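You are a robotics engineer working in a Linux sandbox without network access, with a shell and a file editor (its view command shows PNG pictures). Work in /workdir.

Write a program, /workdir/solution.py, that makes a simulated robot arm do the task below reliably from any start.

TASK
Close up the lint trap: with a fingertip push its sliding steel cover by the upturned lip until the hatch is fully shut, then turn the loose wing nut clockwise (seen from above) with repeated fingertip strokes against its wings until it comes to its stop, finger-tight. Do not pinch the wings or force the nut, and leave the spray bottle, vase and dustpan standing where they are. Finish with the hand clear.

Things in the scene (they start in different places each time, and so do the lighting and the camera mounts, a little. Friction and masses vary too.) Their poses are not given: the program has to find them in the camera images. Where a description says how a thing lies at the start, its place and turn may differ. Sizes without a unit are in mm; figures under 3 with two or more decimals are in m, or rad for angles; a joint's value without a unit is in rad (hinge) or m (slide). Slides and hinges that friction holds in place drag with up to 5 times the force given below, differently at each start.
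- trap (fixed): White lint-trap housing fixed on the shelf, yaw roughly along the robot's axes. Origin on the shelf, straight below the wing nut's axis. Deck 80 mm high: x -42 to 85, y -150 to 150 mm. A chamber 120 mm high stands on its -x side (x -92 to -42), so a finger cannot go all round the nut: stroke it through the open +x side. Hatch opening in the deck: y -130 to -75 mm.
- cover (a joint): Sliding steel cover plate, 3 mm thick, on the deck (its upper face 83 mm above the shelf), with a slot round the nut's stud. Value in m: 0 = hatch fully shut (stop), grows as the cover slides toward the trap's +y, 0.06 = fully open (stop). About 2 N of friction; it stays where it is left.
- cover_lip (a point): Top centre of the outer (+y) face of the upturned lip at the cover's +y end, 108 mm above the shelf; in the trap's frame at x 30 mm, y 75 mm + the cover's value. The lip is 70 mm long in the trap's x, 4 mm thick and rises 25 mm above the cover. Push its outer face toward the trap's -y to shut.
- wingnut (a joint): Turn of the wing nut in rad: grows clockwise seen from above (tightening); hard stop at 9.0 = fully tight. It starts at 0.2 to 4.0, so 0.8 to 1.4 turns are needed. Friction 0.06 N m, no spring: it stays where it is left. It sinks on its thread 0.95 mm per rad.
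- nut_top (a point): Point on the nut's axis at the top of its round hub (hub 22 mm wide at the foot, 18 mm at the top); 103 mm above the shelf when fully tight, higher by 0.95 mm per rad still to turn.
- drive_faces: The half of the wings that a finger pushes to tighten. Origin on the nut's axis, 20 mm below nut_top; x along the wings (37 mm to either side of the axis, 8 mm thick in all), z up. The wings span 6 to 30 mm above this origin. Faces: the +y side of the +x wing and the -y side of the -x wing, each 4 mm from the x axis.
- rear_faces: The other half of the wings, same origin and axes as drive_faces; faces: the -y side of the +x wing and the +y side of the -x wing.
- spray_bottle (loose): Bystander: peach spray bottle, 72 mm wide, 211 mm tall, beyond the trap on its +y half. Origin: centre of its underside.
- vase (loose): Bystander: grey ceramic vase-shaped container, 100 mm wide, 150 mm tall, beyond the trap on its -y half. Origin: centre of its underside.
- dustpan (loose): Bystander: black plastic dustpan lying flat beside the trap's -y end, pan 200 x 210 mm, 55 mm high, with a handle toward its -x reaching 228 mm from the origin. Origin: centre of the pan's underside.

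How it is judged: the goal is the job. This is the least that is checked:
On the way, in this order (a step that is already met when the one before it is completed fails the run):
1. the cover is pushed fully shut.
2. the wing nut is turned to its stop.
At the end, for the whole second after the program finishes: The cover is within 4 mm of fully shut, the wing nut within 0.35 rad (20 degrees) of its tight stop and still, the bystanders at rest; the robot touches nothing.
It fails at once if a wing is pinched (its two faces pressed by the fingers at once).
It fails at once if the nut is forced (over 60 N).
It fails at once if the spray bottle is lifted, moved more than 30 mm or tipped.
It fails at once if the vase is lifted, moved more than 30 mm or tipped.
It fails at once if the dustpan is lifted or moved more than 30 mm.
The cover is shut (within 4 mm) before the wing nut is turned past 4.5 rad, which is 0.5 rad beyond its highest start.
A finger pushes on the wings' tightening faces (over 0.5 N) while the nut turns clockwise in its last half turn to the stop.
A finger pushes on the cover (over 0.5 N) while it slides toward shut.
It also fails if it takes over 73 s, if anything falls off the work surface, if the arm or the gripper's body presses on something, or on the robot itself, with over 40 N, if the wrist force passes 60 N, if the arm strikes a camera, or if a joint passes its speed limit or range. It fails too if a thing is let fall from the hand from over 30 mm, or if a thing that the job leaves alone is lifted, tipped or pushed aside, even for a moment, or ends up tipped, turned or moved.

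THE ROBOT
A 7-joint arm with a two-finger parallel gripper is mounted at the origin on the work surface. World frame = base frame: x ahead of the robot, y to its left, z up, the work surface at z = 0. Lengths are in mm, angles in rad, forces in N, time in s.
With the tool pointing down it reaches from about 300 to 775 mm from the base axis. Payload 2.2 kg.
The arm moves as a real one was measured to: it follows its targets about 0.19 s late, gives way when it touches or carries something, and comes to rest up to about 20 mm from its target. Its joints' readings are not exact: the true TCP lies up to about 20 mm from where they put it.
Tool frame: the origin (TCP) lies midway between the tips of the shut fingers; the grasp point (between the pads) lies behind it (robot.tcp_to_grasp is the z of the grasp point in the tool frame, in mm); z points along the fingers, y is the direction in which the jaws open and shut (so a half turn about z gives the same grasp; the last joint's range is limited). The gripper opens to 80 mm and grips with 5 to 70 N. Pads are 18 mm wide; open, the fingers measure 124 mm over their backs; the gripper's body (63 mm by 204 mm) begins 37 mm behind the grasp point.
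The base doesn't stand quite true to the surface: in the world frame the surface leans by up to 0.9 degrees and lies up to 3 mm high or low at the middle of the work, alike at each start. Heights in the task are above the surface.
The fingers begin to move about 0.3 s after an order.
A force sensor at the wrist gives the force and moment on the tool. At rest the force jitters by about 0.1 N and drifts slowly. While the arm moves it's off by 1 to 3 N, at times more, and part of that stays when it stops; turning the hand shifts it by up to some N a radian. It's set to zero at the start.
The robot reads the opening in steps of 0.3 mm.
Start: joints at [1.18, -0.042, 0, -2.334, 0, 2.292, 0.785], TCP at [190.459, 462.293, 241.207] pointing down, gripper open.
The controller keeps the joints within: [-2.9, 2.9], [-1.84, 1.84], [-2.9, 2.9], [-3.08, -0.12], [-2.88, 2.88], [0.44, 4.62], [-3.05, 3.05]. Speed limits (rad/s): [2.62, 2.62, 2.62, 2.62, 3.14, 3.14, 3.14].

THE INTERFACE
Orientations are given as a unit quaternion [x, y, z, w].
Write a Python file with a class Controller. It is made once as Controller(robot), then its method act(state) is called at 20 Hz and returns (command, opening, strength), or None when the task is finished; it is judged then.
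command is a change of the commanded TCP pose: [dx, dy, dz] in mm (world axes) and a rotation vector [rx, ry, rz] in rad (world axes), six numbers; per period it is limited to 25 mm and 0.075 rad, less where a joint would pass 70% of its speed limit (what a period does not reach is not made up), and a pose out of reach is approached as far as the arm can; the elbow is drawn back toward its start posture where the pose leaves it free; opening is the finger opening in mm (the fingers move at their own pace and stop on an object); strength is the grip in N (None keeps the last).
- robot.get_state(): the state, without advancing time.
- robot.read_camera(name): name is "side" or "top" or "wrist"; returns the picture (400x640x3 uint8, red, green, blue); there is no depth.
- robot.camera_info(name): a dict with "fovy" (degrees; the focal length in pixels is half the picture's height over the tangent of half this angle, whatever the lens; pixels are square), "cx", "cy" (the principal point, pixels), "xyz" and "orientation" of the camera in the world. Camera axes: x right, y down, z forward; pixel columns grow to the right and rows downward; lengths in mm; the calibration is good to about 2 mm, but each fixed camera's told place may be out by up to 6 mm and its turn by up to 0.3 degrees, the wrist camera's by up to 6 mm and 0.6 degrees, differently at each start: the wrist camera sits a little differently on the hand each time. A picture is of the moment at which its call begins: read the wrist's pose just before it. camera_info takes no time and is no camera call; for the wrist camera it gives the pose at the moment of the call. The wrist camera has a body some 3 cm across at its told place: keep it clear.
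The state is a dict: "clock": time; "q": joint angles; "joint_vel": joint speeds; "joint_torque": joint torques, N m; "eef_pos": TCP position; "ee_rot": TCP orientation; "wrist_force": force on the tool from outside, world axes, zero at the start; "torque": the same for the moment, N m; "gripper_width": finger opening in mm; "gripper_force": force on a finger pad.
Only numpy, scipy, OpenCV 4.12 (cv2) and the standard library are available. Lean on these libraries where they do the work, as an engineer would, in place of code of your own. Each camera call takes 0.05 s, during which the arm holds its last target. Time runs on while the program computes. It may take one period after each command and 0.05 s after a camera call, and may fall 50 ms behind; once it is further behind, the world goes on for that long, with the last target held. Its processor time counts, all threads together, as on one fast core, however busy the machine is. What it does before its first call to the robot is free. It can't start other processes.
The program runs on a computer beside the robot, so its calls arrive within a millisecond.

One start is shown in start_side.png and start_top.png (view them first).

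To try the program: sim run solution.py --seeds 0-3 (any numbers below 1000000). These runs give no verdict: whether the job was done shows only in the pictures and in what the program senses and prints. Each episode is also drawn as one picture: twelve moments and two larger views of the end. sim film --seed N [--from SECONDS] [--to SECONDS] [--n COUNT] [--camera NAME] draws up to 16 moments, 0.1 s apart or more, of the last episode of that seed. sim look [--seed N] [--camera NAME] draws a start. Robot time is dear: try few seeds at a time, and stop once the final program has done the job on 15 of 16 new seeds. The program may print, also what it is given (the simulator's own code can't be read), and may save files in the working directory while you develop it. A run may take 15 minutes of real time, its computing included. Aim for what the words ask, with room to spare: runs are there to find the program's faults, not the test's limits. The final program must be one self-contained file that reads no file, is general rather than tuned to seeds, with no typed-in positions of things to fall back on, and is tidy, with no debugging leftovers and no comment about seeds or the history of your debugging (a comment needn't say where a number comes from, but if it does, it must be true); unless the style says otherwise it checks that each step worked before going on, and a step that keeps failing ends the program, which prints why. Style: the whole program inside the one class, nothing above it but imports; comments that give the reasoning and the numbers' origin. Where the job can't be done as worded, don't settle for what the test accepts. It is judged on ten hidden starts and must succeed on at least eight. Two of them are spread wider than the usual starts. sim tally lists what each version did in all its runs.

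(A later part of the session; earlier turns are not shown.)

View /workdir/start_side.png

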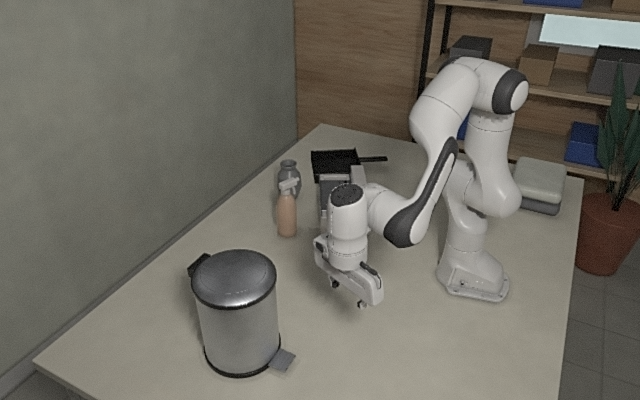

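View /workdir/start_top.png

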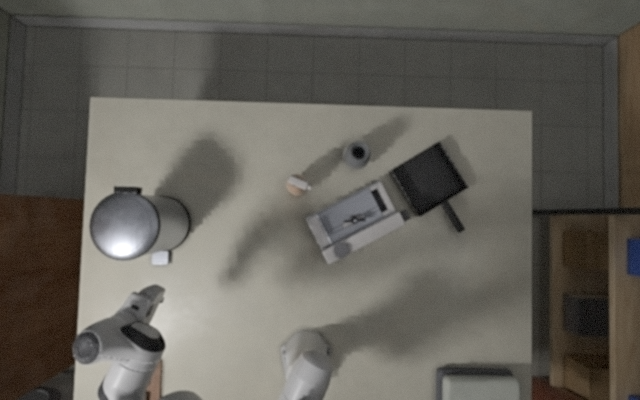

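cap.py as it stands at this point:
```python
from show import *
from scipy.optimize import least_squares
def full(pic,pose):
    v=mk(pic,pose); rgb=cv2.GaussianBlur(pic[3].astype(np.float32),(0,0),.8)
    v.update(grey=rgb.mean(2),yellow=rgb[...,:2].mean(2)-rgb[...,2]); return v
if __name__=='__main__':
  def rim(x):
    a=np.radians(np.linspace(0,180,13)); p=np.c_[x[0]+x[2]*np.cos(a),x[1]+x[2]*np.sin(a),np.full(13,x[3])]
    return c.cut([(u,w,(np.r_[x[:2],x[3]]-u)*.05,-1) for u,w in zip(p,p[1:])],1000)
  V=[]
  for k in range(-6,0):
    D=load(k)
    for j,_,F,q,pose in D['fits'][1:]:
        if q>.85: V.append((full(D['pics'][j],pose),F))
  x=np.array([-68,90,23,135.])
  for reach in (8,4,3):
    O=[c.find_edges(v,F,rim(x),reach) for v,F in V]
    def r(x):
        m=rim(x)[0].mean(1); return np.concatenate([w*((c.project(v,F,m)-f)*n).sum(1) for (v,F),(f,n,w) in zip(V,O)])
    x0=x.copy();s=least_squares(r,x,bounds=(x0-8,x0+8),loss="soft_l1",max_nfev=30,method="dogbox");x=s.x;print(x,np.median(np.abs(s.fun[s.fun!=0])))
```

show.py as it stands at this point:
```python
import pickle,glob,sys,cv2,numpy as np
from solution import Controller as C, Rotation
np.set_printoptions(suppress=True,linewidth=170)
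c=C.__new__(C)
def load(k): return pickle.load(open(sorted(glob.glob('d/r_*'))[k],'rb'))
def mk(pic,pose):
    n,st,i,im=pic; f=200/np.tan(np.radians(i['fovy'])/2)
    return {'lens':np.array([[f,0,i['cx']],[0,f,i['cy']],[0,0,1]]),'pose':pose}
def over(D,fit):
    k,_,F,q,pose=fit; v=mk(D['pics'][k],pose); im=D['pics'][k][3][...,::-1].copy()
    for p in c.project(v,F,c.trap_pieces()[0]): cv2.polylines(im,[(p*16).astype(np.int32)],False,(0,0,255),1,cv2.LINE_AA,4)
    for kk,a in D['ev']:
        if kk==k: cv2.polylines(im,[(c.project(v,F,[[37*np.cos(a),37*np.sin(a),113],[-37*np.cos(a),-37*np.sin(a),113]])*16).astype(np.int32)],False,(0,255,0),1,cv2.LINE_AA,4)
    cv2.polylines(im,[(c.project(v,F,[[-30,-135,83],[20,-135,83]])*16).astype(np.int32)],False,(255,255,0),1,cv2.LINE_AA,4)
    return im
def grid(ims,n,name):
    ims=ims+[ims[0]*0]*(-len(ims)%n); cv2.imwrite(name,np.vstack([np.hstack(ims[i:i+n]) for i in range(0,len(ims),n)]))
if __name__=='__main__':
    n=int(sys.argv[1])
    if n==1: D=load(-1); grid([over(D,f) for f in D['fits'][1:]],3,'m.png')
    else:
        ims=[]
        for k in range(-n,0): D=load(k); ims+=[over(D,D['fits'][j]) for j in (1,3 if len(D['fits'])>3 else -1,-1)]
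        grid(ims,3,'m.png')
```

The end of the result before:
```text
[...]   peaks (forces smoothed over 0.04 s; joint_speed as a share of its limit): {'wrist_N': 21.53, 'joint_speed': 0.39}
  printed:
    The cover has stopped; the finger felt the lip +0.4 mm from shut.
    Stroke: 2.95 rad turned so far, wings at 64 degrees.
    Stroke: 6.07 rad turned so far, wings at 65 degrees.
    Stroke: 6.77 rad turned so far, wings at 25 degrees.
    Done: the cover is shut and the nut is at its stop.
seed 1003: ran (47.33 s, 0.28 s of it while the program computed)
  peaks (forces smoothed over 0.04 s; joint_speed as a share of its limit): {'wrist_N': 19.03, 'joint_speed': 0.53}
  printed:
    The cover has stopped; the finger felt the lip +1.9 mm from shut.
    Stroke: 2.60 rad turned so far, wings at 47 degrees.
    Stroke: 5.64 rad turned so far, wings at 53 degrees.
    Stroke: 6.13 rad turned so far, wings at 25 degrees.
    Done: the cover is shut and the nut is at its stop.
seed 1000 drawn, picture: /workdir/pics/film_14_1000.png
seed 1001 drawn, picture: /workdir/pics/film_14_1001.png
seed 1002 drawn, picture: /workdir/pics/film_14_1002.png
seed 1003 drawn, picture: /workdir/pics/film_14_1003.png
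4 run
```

```bash
cd /workdir; python3 -c "
import cv2,numpy as np
ims=[cv2.imread(f'pics/film_14_{s}.png')[675:] for s in range(1000,1004)]
cv2.imwrite('m.png',cv2.resize(np.vstack([np.hstack(ims[:2]),np.hstack(ims[2:])]),None,fx=.8,fy=.8))"; sim film --seed 1001 --from 8 --to 16 --n 12 --camera wrist
```

View /workdir/m.png

```text
picture: /workdir/pics/part_0_1001.png
```

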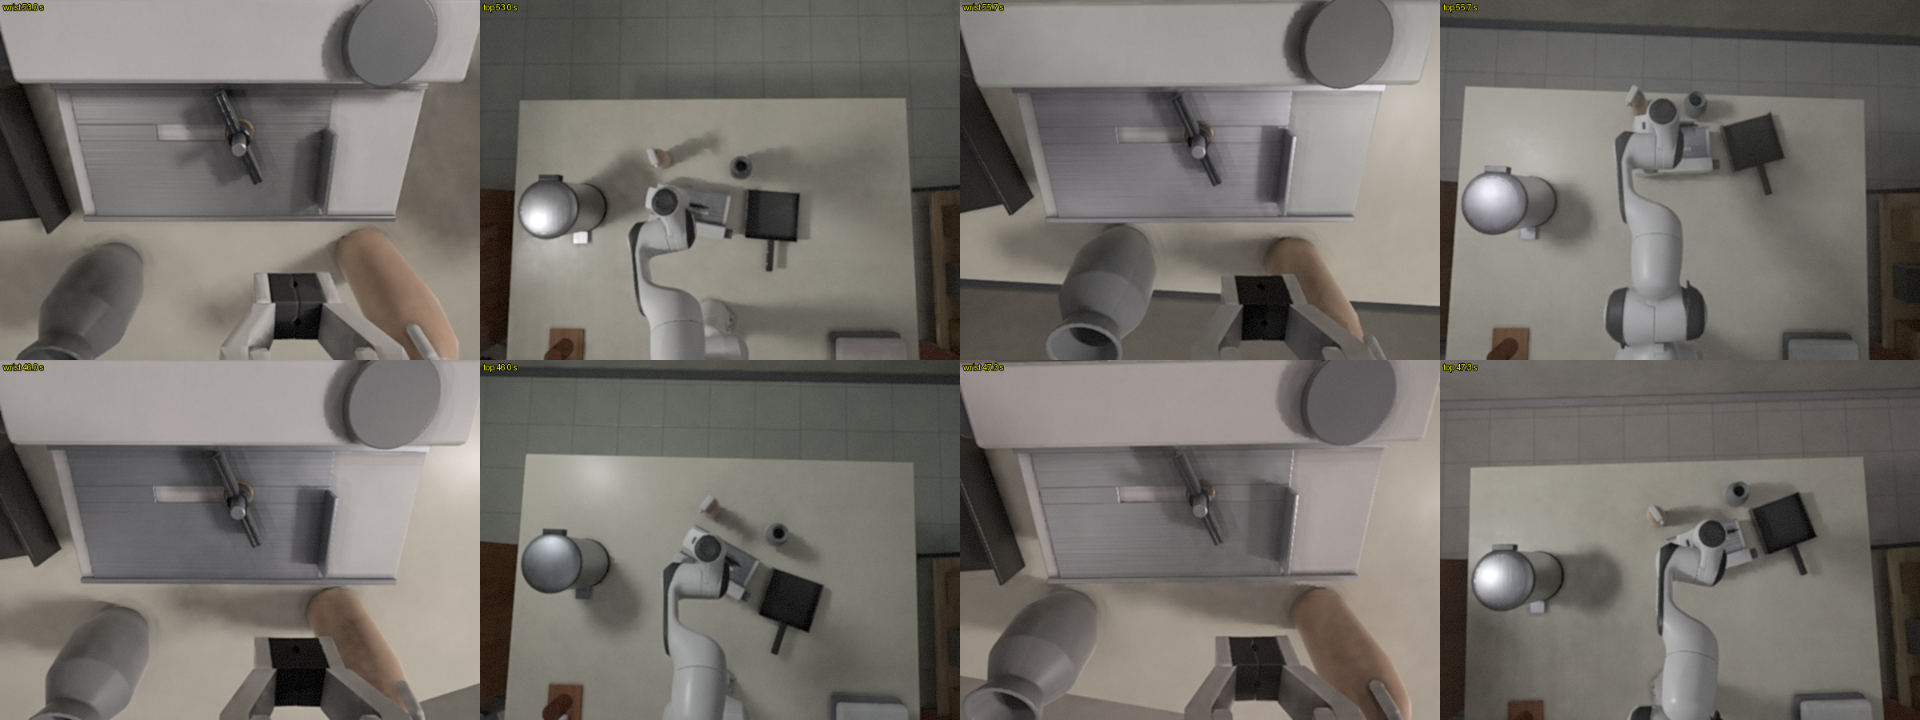

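```bash
cd /workdir; cat > t7.py <<'E'
from cap import *
info=pickle.load(open(sorted(glob.glob('d/s_*'))[0],'rb'))[1]['top'][0]
acc=[];ims=[]
for n in list(range(1,9))+list(range(10,70)):
    im=cv2.imread(f'pics/look_{n}.png')
    v=full(('top',0,info,im[...,::-1]),c.pose(Rotation.from_quat(info['orientation']),info['xyz']))
    _,F=c.match_trap(v,c.pose(Rotation.identity(),[540,0,0]),360,np.radians(np.arange(-60,61,2)),np.array([0,0,1227.]))
    def flat(z):
        g=np.stack(np.meshgrid(np.arange(280,-40,-2.),np.arange(300,40,-2.)),-1);P=np.dstack([g[...,1],g[...,0],np.full(g.shape[:2],z)])
        return cv2.remap(im,c.project(v,F,P).astype(np.float32),None,cv2.INTER_CUBIC),P
    a,P=flat(90);a=a.astype(float);m=(a[...,2]-a[...,1])>14
    acc.append(P[m].mean(0)[:2]);b,_=flat(200);cv2.line(b,(0,(300-95)//2),(160,(300-95)//2),(0,0,255));ims.append(b)
acc=np.array(acc);print(acc.min(0),acc.max(0),np.sort(acc[:,0])[:8]);grid([ims[i] for i in np.argsort(acc[:,0])],12,'m.png')
E
timeout 900 python3 t7.py
```

View /workdir/m.png

```text
[nan nan] [nan nan] [157.14285714 157.20879121 160.93066256 161.5        162.10764873 162.12592593 163.27960526 163.42965779]
/workdir/t7.py:12: RuntimeWarning: Mean of empty slice.
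  acc.append(P[m].mean(0)[:2]);b,_=flat(200);cv2.line(b,(0,(300-95)//2),(160,(300-95)//2),(0,0,255));ims.append(b)
numpy/_core/_methods.py:136: RuntimeWarning: invalid value encountered in divide
  ret = um.true_divide(
```

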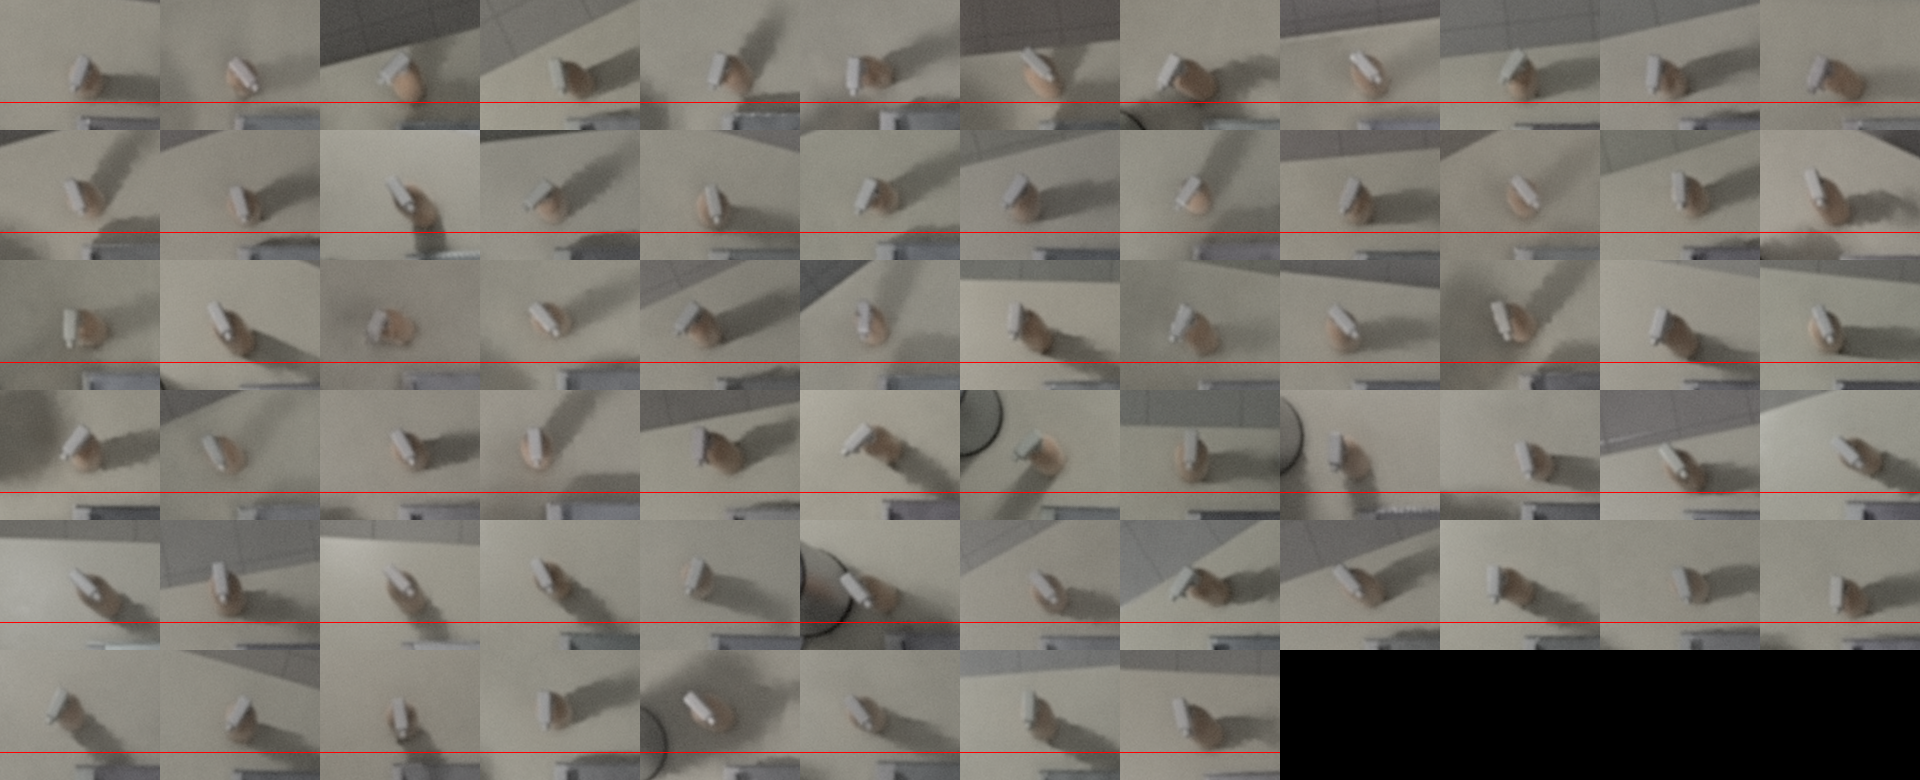

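```bash
cd /workdir; cat >> t7.py <<'E'
o=np.argsort(acc[:,0]);print([(o[i],acc[o[i]].round()) for i in (0,1,3,5,13,24,62)])
E
timeout 900 python3 t7.py 2>/dev/null | tail -1
```

```text
[(np.int64(31), array([157., 110.])), (np.int64(27), array([157., 141.])), (np.int64(11), array([162., 118.])), (np.int64(7), array([162., 162.])), (np.int64(39), array([167., 156.])), (np.int64(8), array([181., 131.])), (np.int64(30), array([nan, nan]))]
```

```bash
cd /workdir; cat solution.py devtail.py > dev.py; sim run dev.py --seeds 31; python3 -c "
from show import *
D=load(-1)
F=np.array([st['wrist_force'] for st,T,pl,se,ph in D['log'] if not ph]);t=np.array([st['clock'] for st,T,pl,se,ph in D['log'] if not ph]);n=np.linalg.norm(F,axis=1);print('free-motion force',n.max().round(1),t[n.argmax()],np.percentile(n,99).round(1))
"; sim film --seed 31 --from 0 --to 15 --n 8 --camera side
```

```bash
cd /workdir; sim run solution.py --seeds 1004-1009
```

```text
seed 31: ran (53.82 s, 0.22 s of it while the program computed)
  peaks (forces smoothed over 0.04 s; joint_speed as a share of its limit): {'wrist_N': 18.21, 'joint_speed': 0.49}
  printed:
    match 0.76 [550. -53.] match 0.64 [555. -65.] 5.6 fit q=0.92 [554.3 -63.1 105.9] [-0.006 -0.035  0.119]
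    7.8 fit q=0.92 [554.4 -61.3 105.9] [-0.006 -0.036  0.12 ]
    11.5-15.9 push stop=True end=[58.8 35.3 97. ] felt=18 Fmax=18.7 Fy med=7.1 T med/max=253/853 z=97-99 off=1.3 skew=0.00 q7=-2.51
    The cover has stopped; the finger felt the lip +0.3 mm from shut.
    18.2 fit q=0.95 [554.4 -61.6 106.1] [-0.007 -0.037  0.121]
        wing -22
    21.2-24.4 push stop=False end=[ -1.4 -35.6  98.1] felt=-126 Fmax=5.3 Fy med=0.8 T med/max=40/84 z=96-101 off=2.8 skew=0.00 q7=-2.66
    26.4 fit q=0.95 [554.4 -61.7 106.1] [-0.008 -0.037  0.121]
        wing 54
    Stroke: 1.82 rad turned so far, wings at 54 degrees.
    29.0-33.4 push stop=False end=[ -2.  -36.1  97.5] felt=-126 Fmax=5.6 Fy med=1.0 T med/max=73/114 z=97-102 off=2.5 skew=0.00 q7=-2.66
    35.3 fit q=0.97 [554.4 -61.6 106.1] [-0.009 -0.038  0.121]
        wing 48
    Stroke: 5.06 rad turned so far, wings at 48 degrees.
    38.0-42.3 push stop=False end=[ -1.  -36.5  97. ] felt=-124 Fmax=4.7 Fy med=1.1 T med/max=72/110 z=97-102 off=2.5 skew=0.00 q7=-2.65
    44.2 fit q=0.97 [554.4 -61.6 106.1] [-0.009 -0.039  0.121]
        wing 54
    Stroke: 8.10 rad turned so far, wings at 54 degrees.
    46.9-50.1 push stop=True end=[19.4 33.  99.3] felt=26 Fmax=17.9 Fy med=5.2 T med/max=280/514 z=98-102 off=2.0 skew=0.00 q7=-2.51
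    51.8 fit q=0.97 [554.5 -61.5 106.1] [-0.009 -0.038  0.121]
        wing 25
    Stroke: 8.60 rad turned so far, wings at 25 degrees.
    Done: the cover is shut and the nut is at its stop.
seed 31 drawn, picture: /workdir/pics/film_15_31.png
1 run
free-motion force 2.6 8.5167 2.3
picture: /workdir/pics/part_1_31.png
```

```text
seed 1004: ran (44.48 s, 0.23 s of it while the program computed)
  peaks (forces smoothed over 0.04 s; joint_speed as a share of its limit): {'wrist_N': 19.15, 'joint_speed': 0.44}
  printed:
    The cover has stopped; the finger felt the lip +1.0 mm from shut.
    Stroke: 1.95 rad turned so far, wings at 56 degrees.
    Stroke: 5.04 rad turned so far, wings at 59 degrees.
    Stroke: 5.65 rad turned so far, wings at 24 degrees.
    Done: the cover is shut and the nut is at its stop.
seed 1005: ran (44.14 s, 0.44 s of it while the program computed)
  peaks (forces smoothed over 0.04 s; joint_speed as a share of its limit): {'wrist_N': 21.51, 'joint_speed': 0.4}
  printed:
    The cover has stopped; the finger felt the lip +1.0 mm from shut.
    Stroke: 1.33 rad turned so far, wings at 60 degrees.
    Stroke: 4.52 rad turned so far, wings at 57 degrees.
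    Stroke: 5.08 rad turned so far, wings at 25 degrees.
    Done: the cover is shut and the nut is at its stop.
seed 1006: ran (51.27 s, 0.32 s of it while the program computed)
  peaks (forces smoothed over 0.04 s; joint_speed as a share of its limit): {'wrist_N': 21.02, 'joint_speed': 0.44}
  printed:
    The cover has stopped; the finger felt the lip +0.5 mm from shut.
    Stroke: 0.82 rad turned so far, wings at 46 degrees.
    Stroke: 3.80 rad turned so far, wings at 55 degrees.
    Stroke: 6.91 rad turned so far, wings at 57 degrees.
    Stroke: 7.47 rad turned so far, wings at 25 degrees.
    Done: the cover is shut and the nut is at its stop.
seed 1007: ran (44.19 s, 0.39 s of it while the program computed)
  peaks (forces smoothed over 0.04 s; joint_speed as a share of its limit): {'wrist_N': 20.86, 'joint_speed': 0.39}
  printed:
    The cover has stopped; the finger felt the lip +0.9 mm from shut.
    Stroke: 1.68 rad turned so far, wings at 56 degrees.
    Stroke: 4.75 rad turned so far, wings at 60 degrees.
    Stroke: 5.36 rad turned so far, wings at 25 degrees.
    Done: the cover is shut and the nut is at its stop.
seed 1008: ran (44.05 s, 0.15 s of it while the program computed)
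  peaks (forces smoothed over 0.04 s; joint_speed as a share of its limit): {'wrist_N': 22.61, 'joint_speed': 0.48}
  printed:
    The cover has stopped; the finger felt the lip +2.0 mm from shut.
    Stroke: 2.04 rad turned so far, wings at 49 degrees.
    Stroke: 5.06 rad turned so far, wings at 56 degrees.
    Stroke: 5.62 rad turned so far, wings at 24 degrees.
    Done: the cover is shut and the nut is at its stop.
seed 1009: ran (44.88 s, 0.18 s of it while the program computed)
  peaks (forces smoothed over 0.04 s; joint_speed as a share of its limit): {'wrist_N': 21.14, 'joint_speed': 0.4}
  printed:
    The cover has stopped; the finger felt the lip +0.9 mm from shut.
    Stroke: 2.69 rad turned so far, wings at 57 degrees.
    Stroke: 5.85 rad turned so far, wings at 56 degrees.
    Stroke: 6.39 rad turned so far, wings at 25 degrees.
    Done: the cover is shut and the nut is at its stop.
seed 1004 drawn, picture: /workdir/pics/film_21_1004.png
seed 1005 drawn, picture: /workdir/pics/film_21_1005.png
seed 1006 drawn, picture: /workdir/pics/film_21_1006.png
seed 1007 drawn, picture: /workdir/pics/film_21_1007.png
seed 1008 drawn, picture: /workdir/pics/film_21_1008.png
seed 1009 drawn, picture: /workdir/pics/film_21_1009.png
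6 run
```

```bash
cd /workdir; sim run solution.py --seeds 1010-1015; sim film --seed 1010 --n 2 --camera top; sim tally
```

View /workdir/pics/part_1_31.png

```text
seed 1010: ran (45.51 s, 0.11 s of it while the program computed)
  peaks (forces smoothed over 0.04 s; joint_speed as a share of its limit): {'wrist_N': 23.01, 'joint_speed': 0.48}
  printed:
    The cover has stopped; the finger felt the lip +0.9 mm from shut.
    Stroke: 2.44 rad turned so far, wings at 47 degrees.
    Stroke: 5.52 rad turned so far, wings at 51 degrees.
    Stroke: 6.07 rad turned so far, wings at 19 degrees.
    Done: the cover is shut and the nut is at its stop.
seed 1011: ran (51.63 s, 0.33 s of it while the program computed)
  peaks (forces smoothed over 0.04 s; joint_speed as a share of its limit): {'wrist_N': 21.05, 'joint_speed': 0.45}
  printed:
    The cover has stopped; the finger felt the lip +0.3 mm from shut.
    Stroke: 0.63 rad turned so far, wings at 47 degrees.
    Stroke: 3.65 rad turned so far, wings at 54 degrees.
    Stroke: 6.74 rad turned so far, wings at 57 degrees.
    Stroke: 7.28 rad turned so far, wings at 26 degrees.
    Done: the cover is shut and the nut is at its stop.
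seed 1012: ran (44.78 s, 0.12 s of it while the program computed)
  peaks (forces smoothed over 0.04 s; joint_speed as a share of its limit): {'wrist_N': 20.15, 'joint_speed': 0.46}
  printed:
    The cover has stopped; the finger felt the lip +1.0 mm from shut.
    Stroke: 2.64 rad turned so far, wings at 53 degrees.
    Stroke: 5.72 rad turned so far, wings at 56 degrees.
    Stroke: 6.25 rad turned so far, wings at 26 degrees.
    Done: the cover is shut and the nut is at its stop.
seed 1013: ran (62.02 s, 0.22 s of it while the program computed)
  peaks (forces smoothed over 0.04 s; joint_speed as a share of its limit): {'wrist_N': 21.63, 'joint_speed': 0.46}
  printed:
    The cover has stopped; the finger felt the lip +0.7 mm from shut.
    Stroke: 0.00 rad turned so far, wings at -80 degrees.
    Stroke: 0.02 rad turned so far, wings at -81 degrees.
    Stroke: 0.91 rad turned so far, wings at 48 degrees.
    Stroke: 3.98 rad turned so far, wings at 52 degrees.
    Stroke: 7.05 rad turned so far, wings at 56 degrees.
    Stroke: 7.59 rad turned so far, wings at 25 degrees.
    Done: the cover is shut and the nut is at its stop.
seed 1014: ran (53.25 s, 0.25 s of it while the program computed)
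  peaks (forces smoothed over 0.04 s; joint_speed as a share of its limit): {'wrist_N': 26.1, 'joint_speed': 0.45}
  printed:
    The cover has stopped; the finger felt the lip +2.3 mm from shut.
    Stroke: 1.13 rad turned so far, wings at 54 degrees.
    Stroke: 4.21 rad turned so far, wings at 58 degrees.
    Stroke: 7.35 rad turned so far, wings at 58 degrees.
    Stroke: 7.92 rad turned so far, wings at 25 degrees.
    Done: the cover is shut and the nut is at its stop.
seed 1015: ran (54.55 s, 0.15 s of it while the program computed)
  peaks (forces smoothed over 0.04 s; joint_speed as a share of its limit): {'wrist_N': 20.1, 'joint_speed': 0.46}
  printed:
    The cover has stopped; the finger felt the lip +0.6 mm from shut.
    Stroke: 1.64 rad turned so far, wings at 47 degrees.
    Stroke: 4.61 rad turned so far, wings at 57 degrees.
    Stroke: 7.84 rad turned so far, wings at 52 degrees.
    Stroke: 8.31 rad turned so far, wings at 25 degrees.
    Done: the cover is shut and the nut is at its stop.
seed 1010 drawn, picture: /workdir/pics/film_27_1010.png
seed 1011 drawn, picture: /workdir/pics/film_27_1011.png
seed 1012 drawn, picture: /workdir/pics/film_27_1012.png
seed 1013 drawn, picture: /workdir/pics/film_27_1013.png
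seed 1014 drawn, picture: /workdir/pics/film_27_1014.png
seed 1015 drawn, picture: /workdir/pics/film_27_1015.png
6 run
picture: /workdir/pics/part_2_1010.png
version 1, p0.py: 2 runs, on seeds 0-1; peak wrist force 0 N, highest fall 0 mm, largest shift of a thing to be left alone 0 mm
version 2, p1.py: 1 runs, on seeds 0; peak wrist force 1 N, highest fall 0 mm, largest shift of a thing to be left alone 0 mm
version 3, dev.py: 1 runs, on seeds 0; peak wrist force 21 N, highest fall 0 mm, largest shift of a thing to be left alone 0 mm
version 4, dev.py: 5 runs, on seeds 1,3,12-13,51; peak wrist force 22 N, highest fall 0 mm, largest shift of a thing to be left alone 0 mm
version 5, dev_skew.py: 1 runs, on seeds 1; peak wrist force 22 N, highest fall 0 mm, largest shift of a thing to be left alone 0 mm
version 6, solution.py as it stands: 16 runs, on seeds 1000-1015; peak wrist force 26 N, highest fall 0 mm, largest shift of a thing to be left alone 0 mm
version 7, dev.py: 1 runs, on seeds 31; peak wrist force 18 N, highest fall 0 mm, largest shift of a thing to be left alone 0 mm
```

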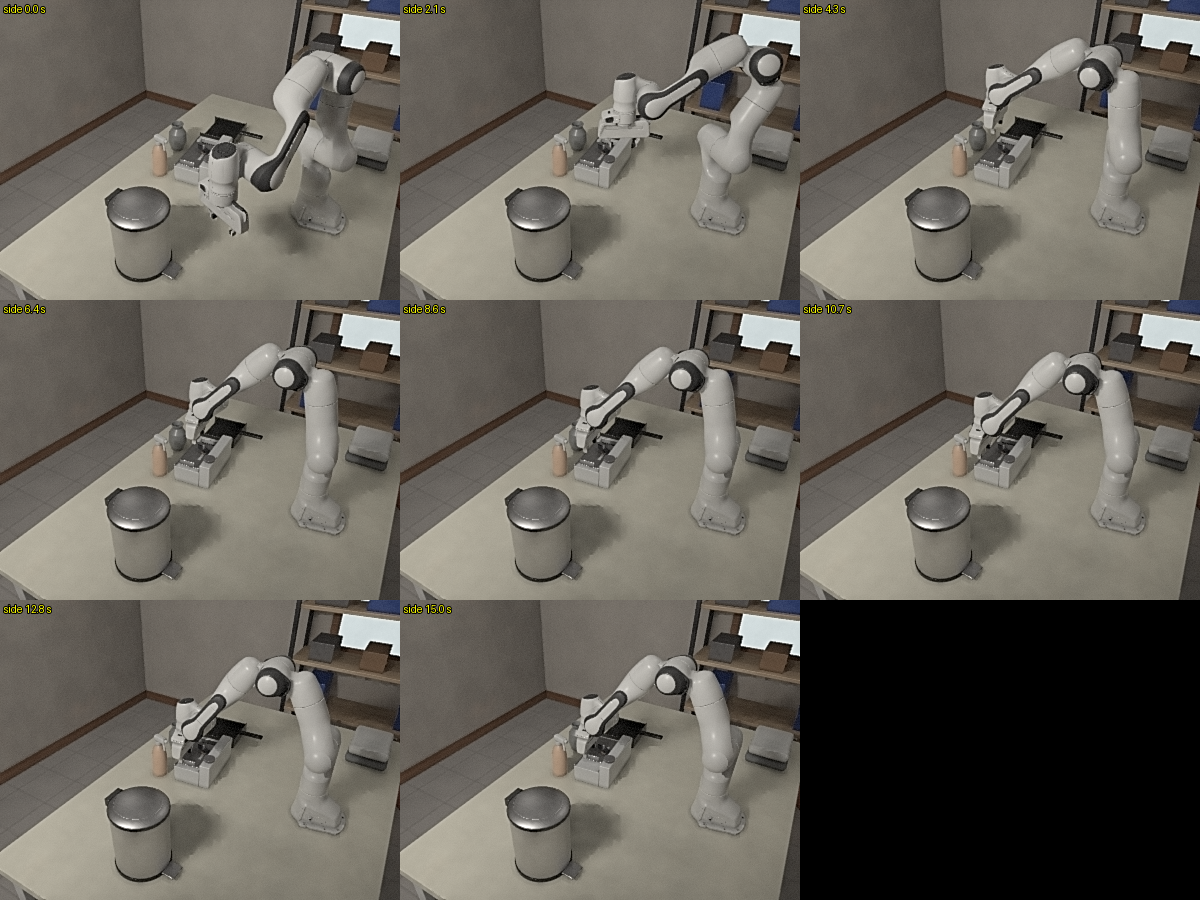

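```bash
cd /workdir; sim film --seed 1013 --from 17 --to 28 --n 16 --camera wrist; python3 -c "
from show import *
c.skew=0
for w in range(-100,81,10):
    p=c.wing_path(np.radians(w)); print(w,p[0].round(1),len(p)/2,np.degrees(c.wing_touching(p[0,:2])).round())
"
```

View /workdir/pics/part_3_1013.png

```text
picture: /workdir/pics/part_3_1013.png
-100 [ 18.3 -34.4 100. ] 20.5 -81.0
-90 [ 21.8 -32.4 100. ] 24.5 -76.0
-80 [ 28.8 -24.1 100. ] 35.5 -63.0
-70 [ 31.   -8.4 100. ] 51.5 -53.0
-60 [ 31.    2.1 100. ] 62.0 -39.0
-50 [ 31.    8.1 100. ] 68.0 -26.0
-40 [ 31.   12.6 100. ] 72.5 -15.0
-30 [ 30.9  16.6 100. ] 76.5 -5.0
-20 [ 30.2  20.5 100. ] 80.5 3.0
-10 [ 28.9  23.8 100. ] 84.0 8.0
0 [ 26.9  27.2 100. ] 88.0 14.0
10 [ 21.2  32.8 100. ] 96.0 25.0
20 [ 13.   36.1 100. ] 105.0 37.0
30 [  3.5  36.5 100. ] 114.5 51.0
40 [ -2.5  36.5 100. ] 120.5 64.0
50 [ -7.   36.5 100. ] 125.0 74.0
60 [-11.   36.4 100. ] 129.0 85.0
70 [-15.   35.7 100. ] 133.0 93.0
80 [-18.7  34.3 100. ] 137.0 99.0
```

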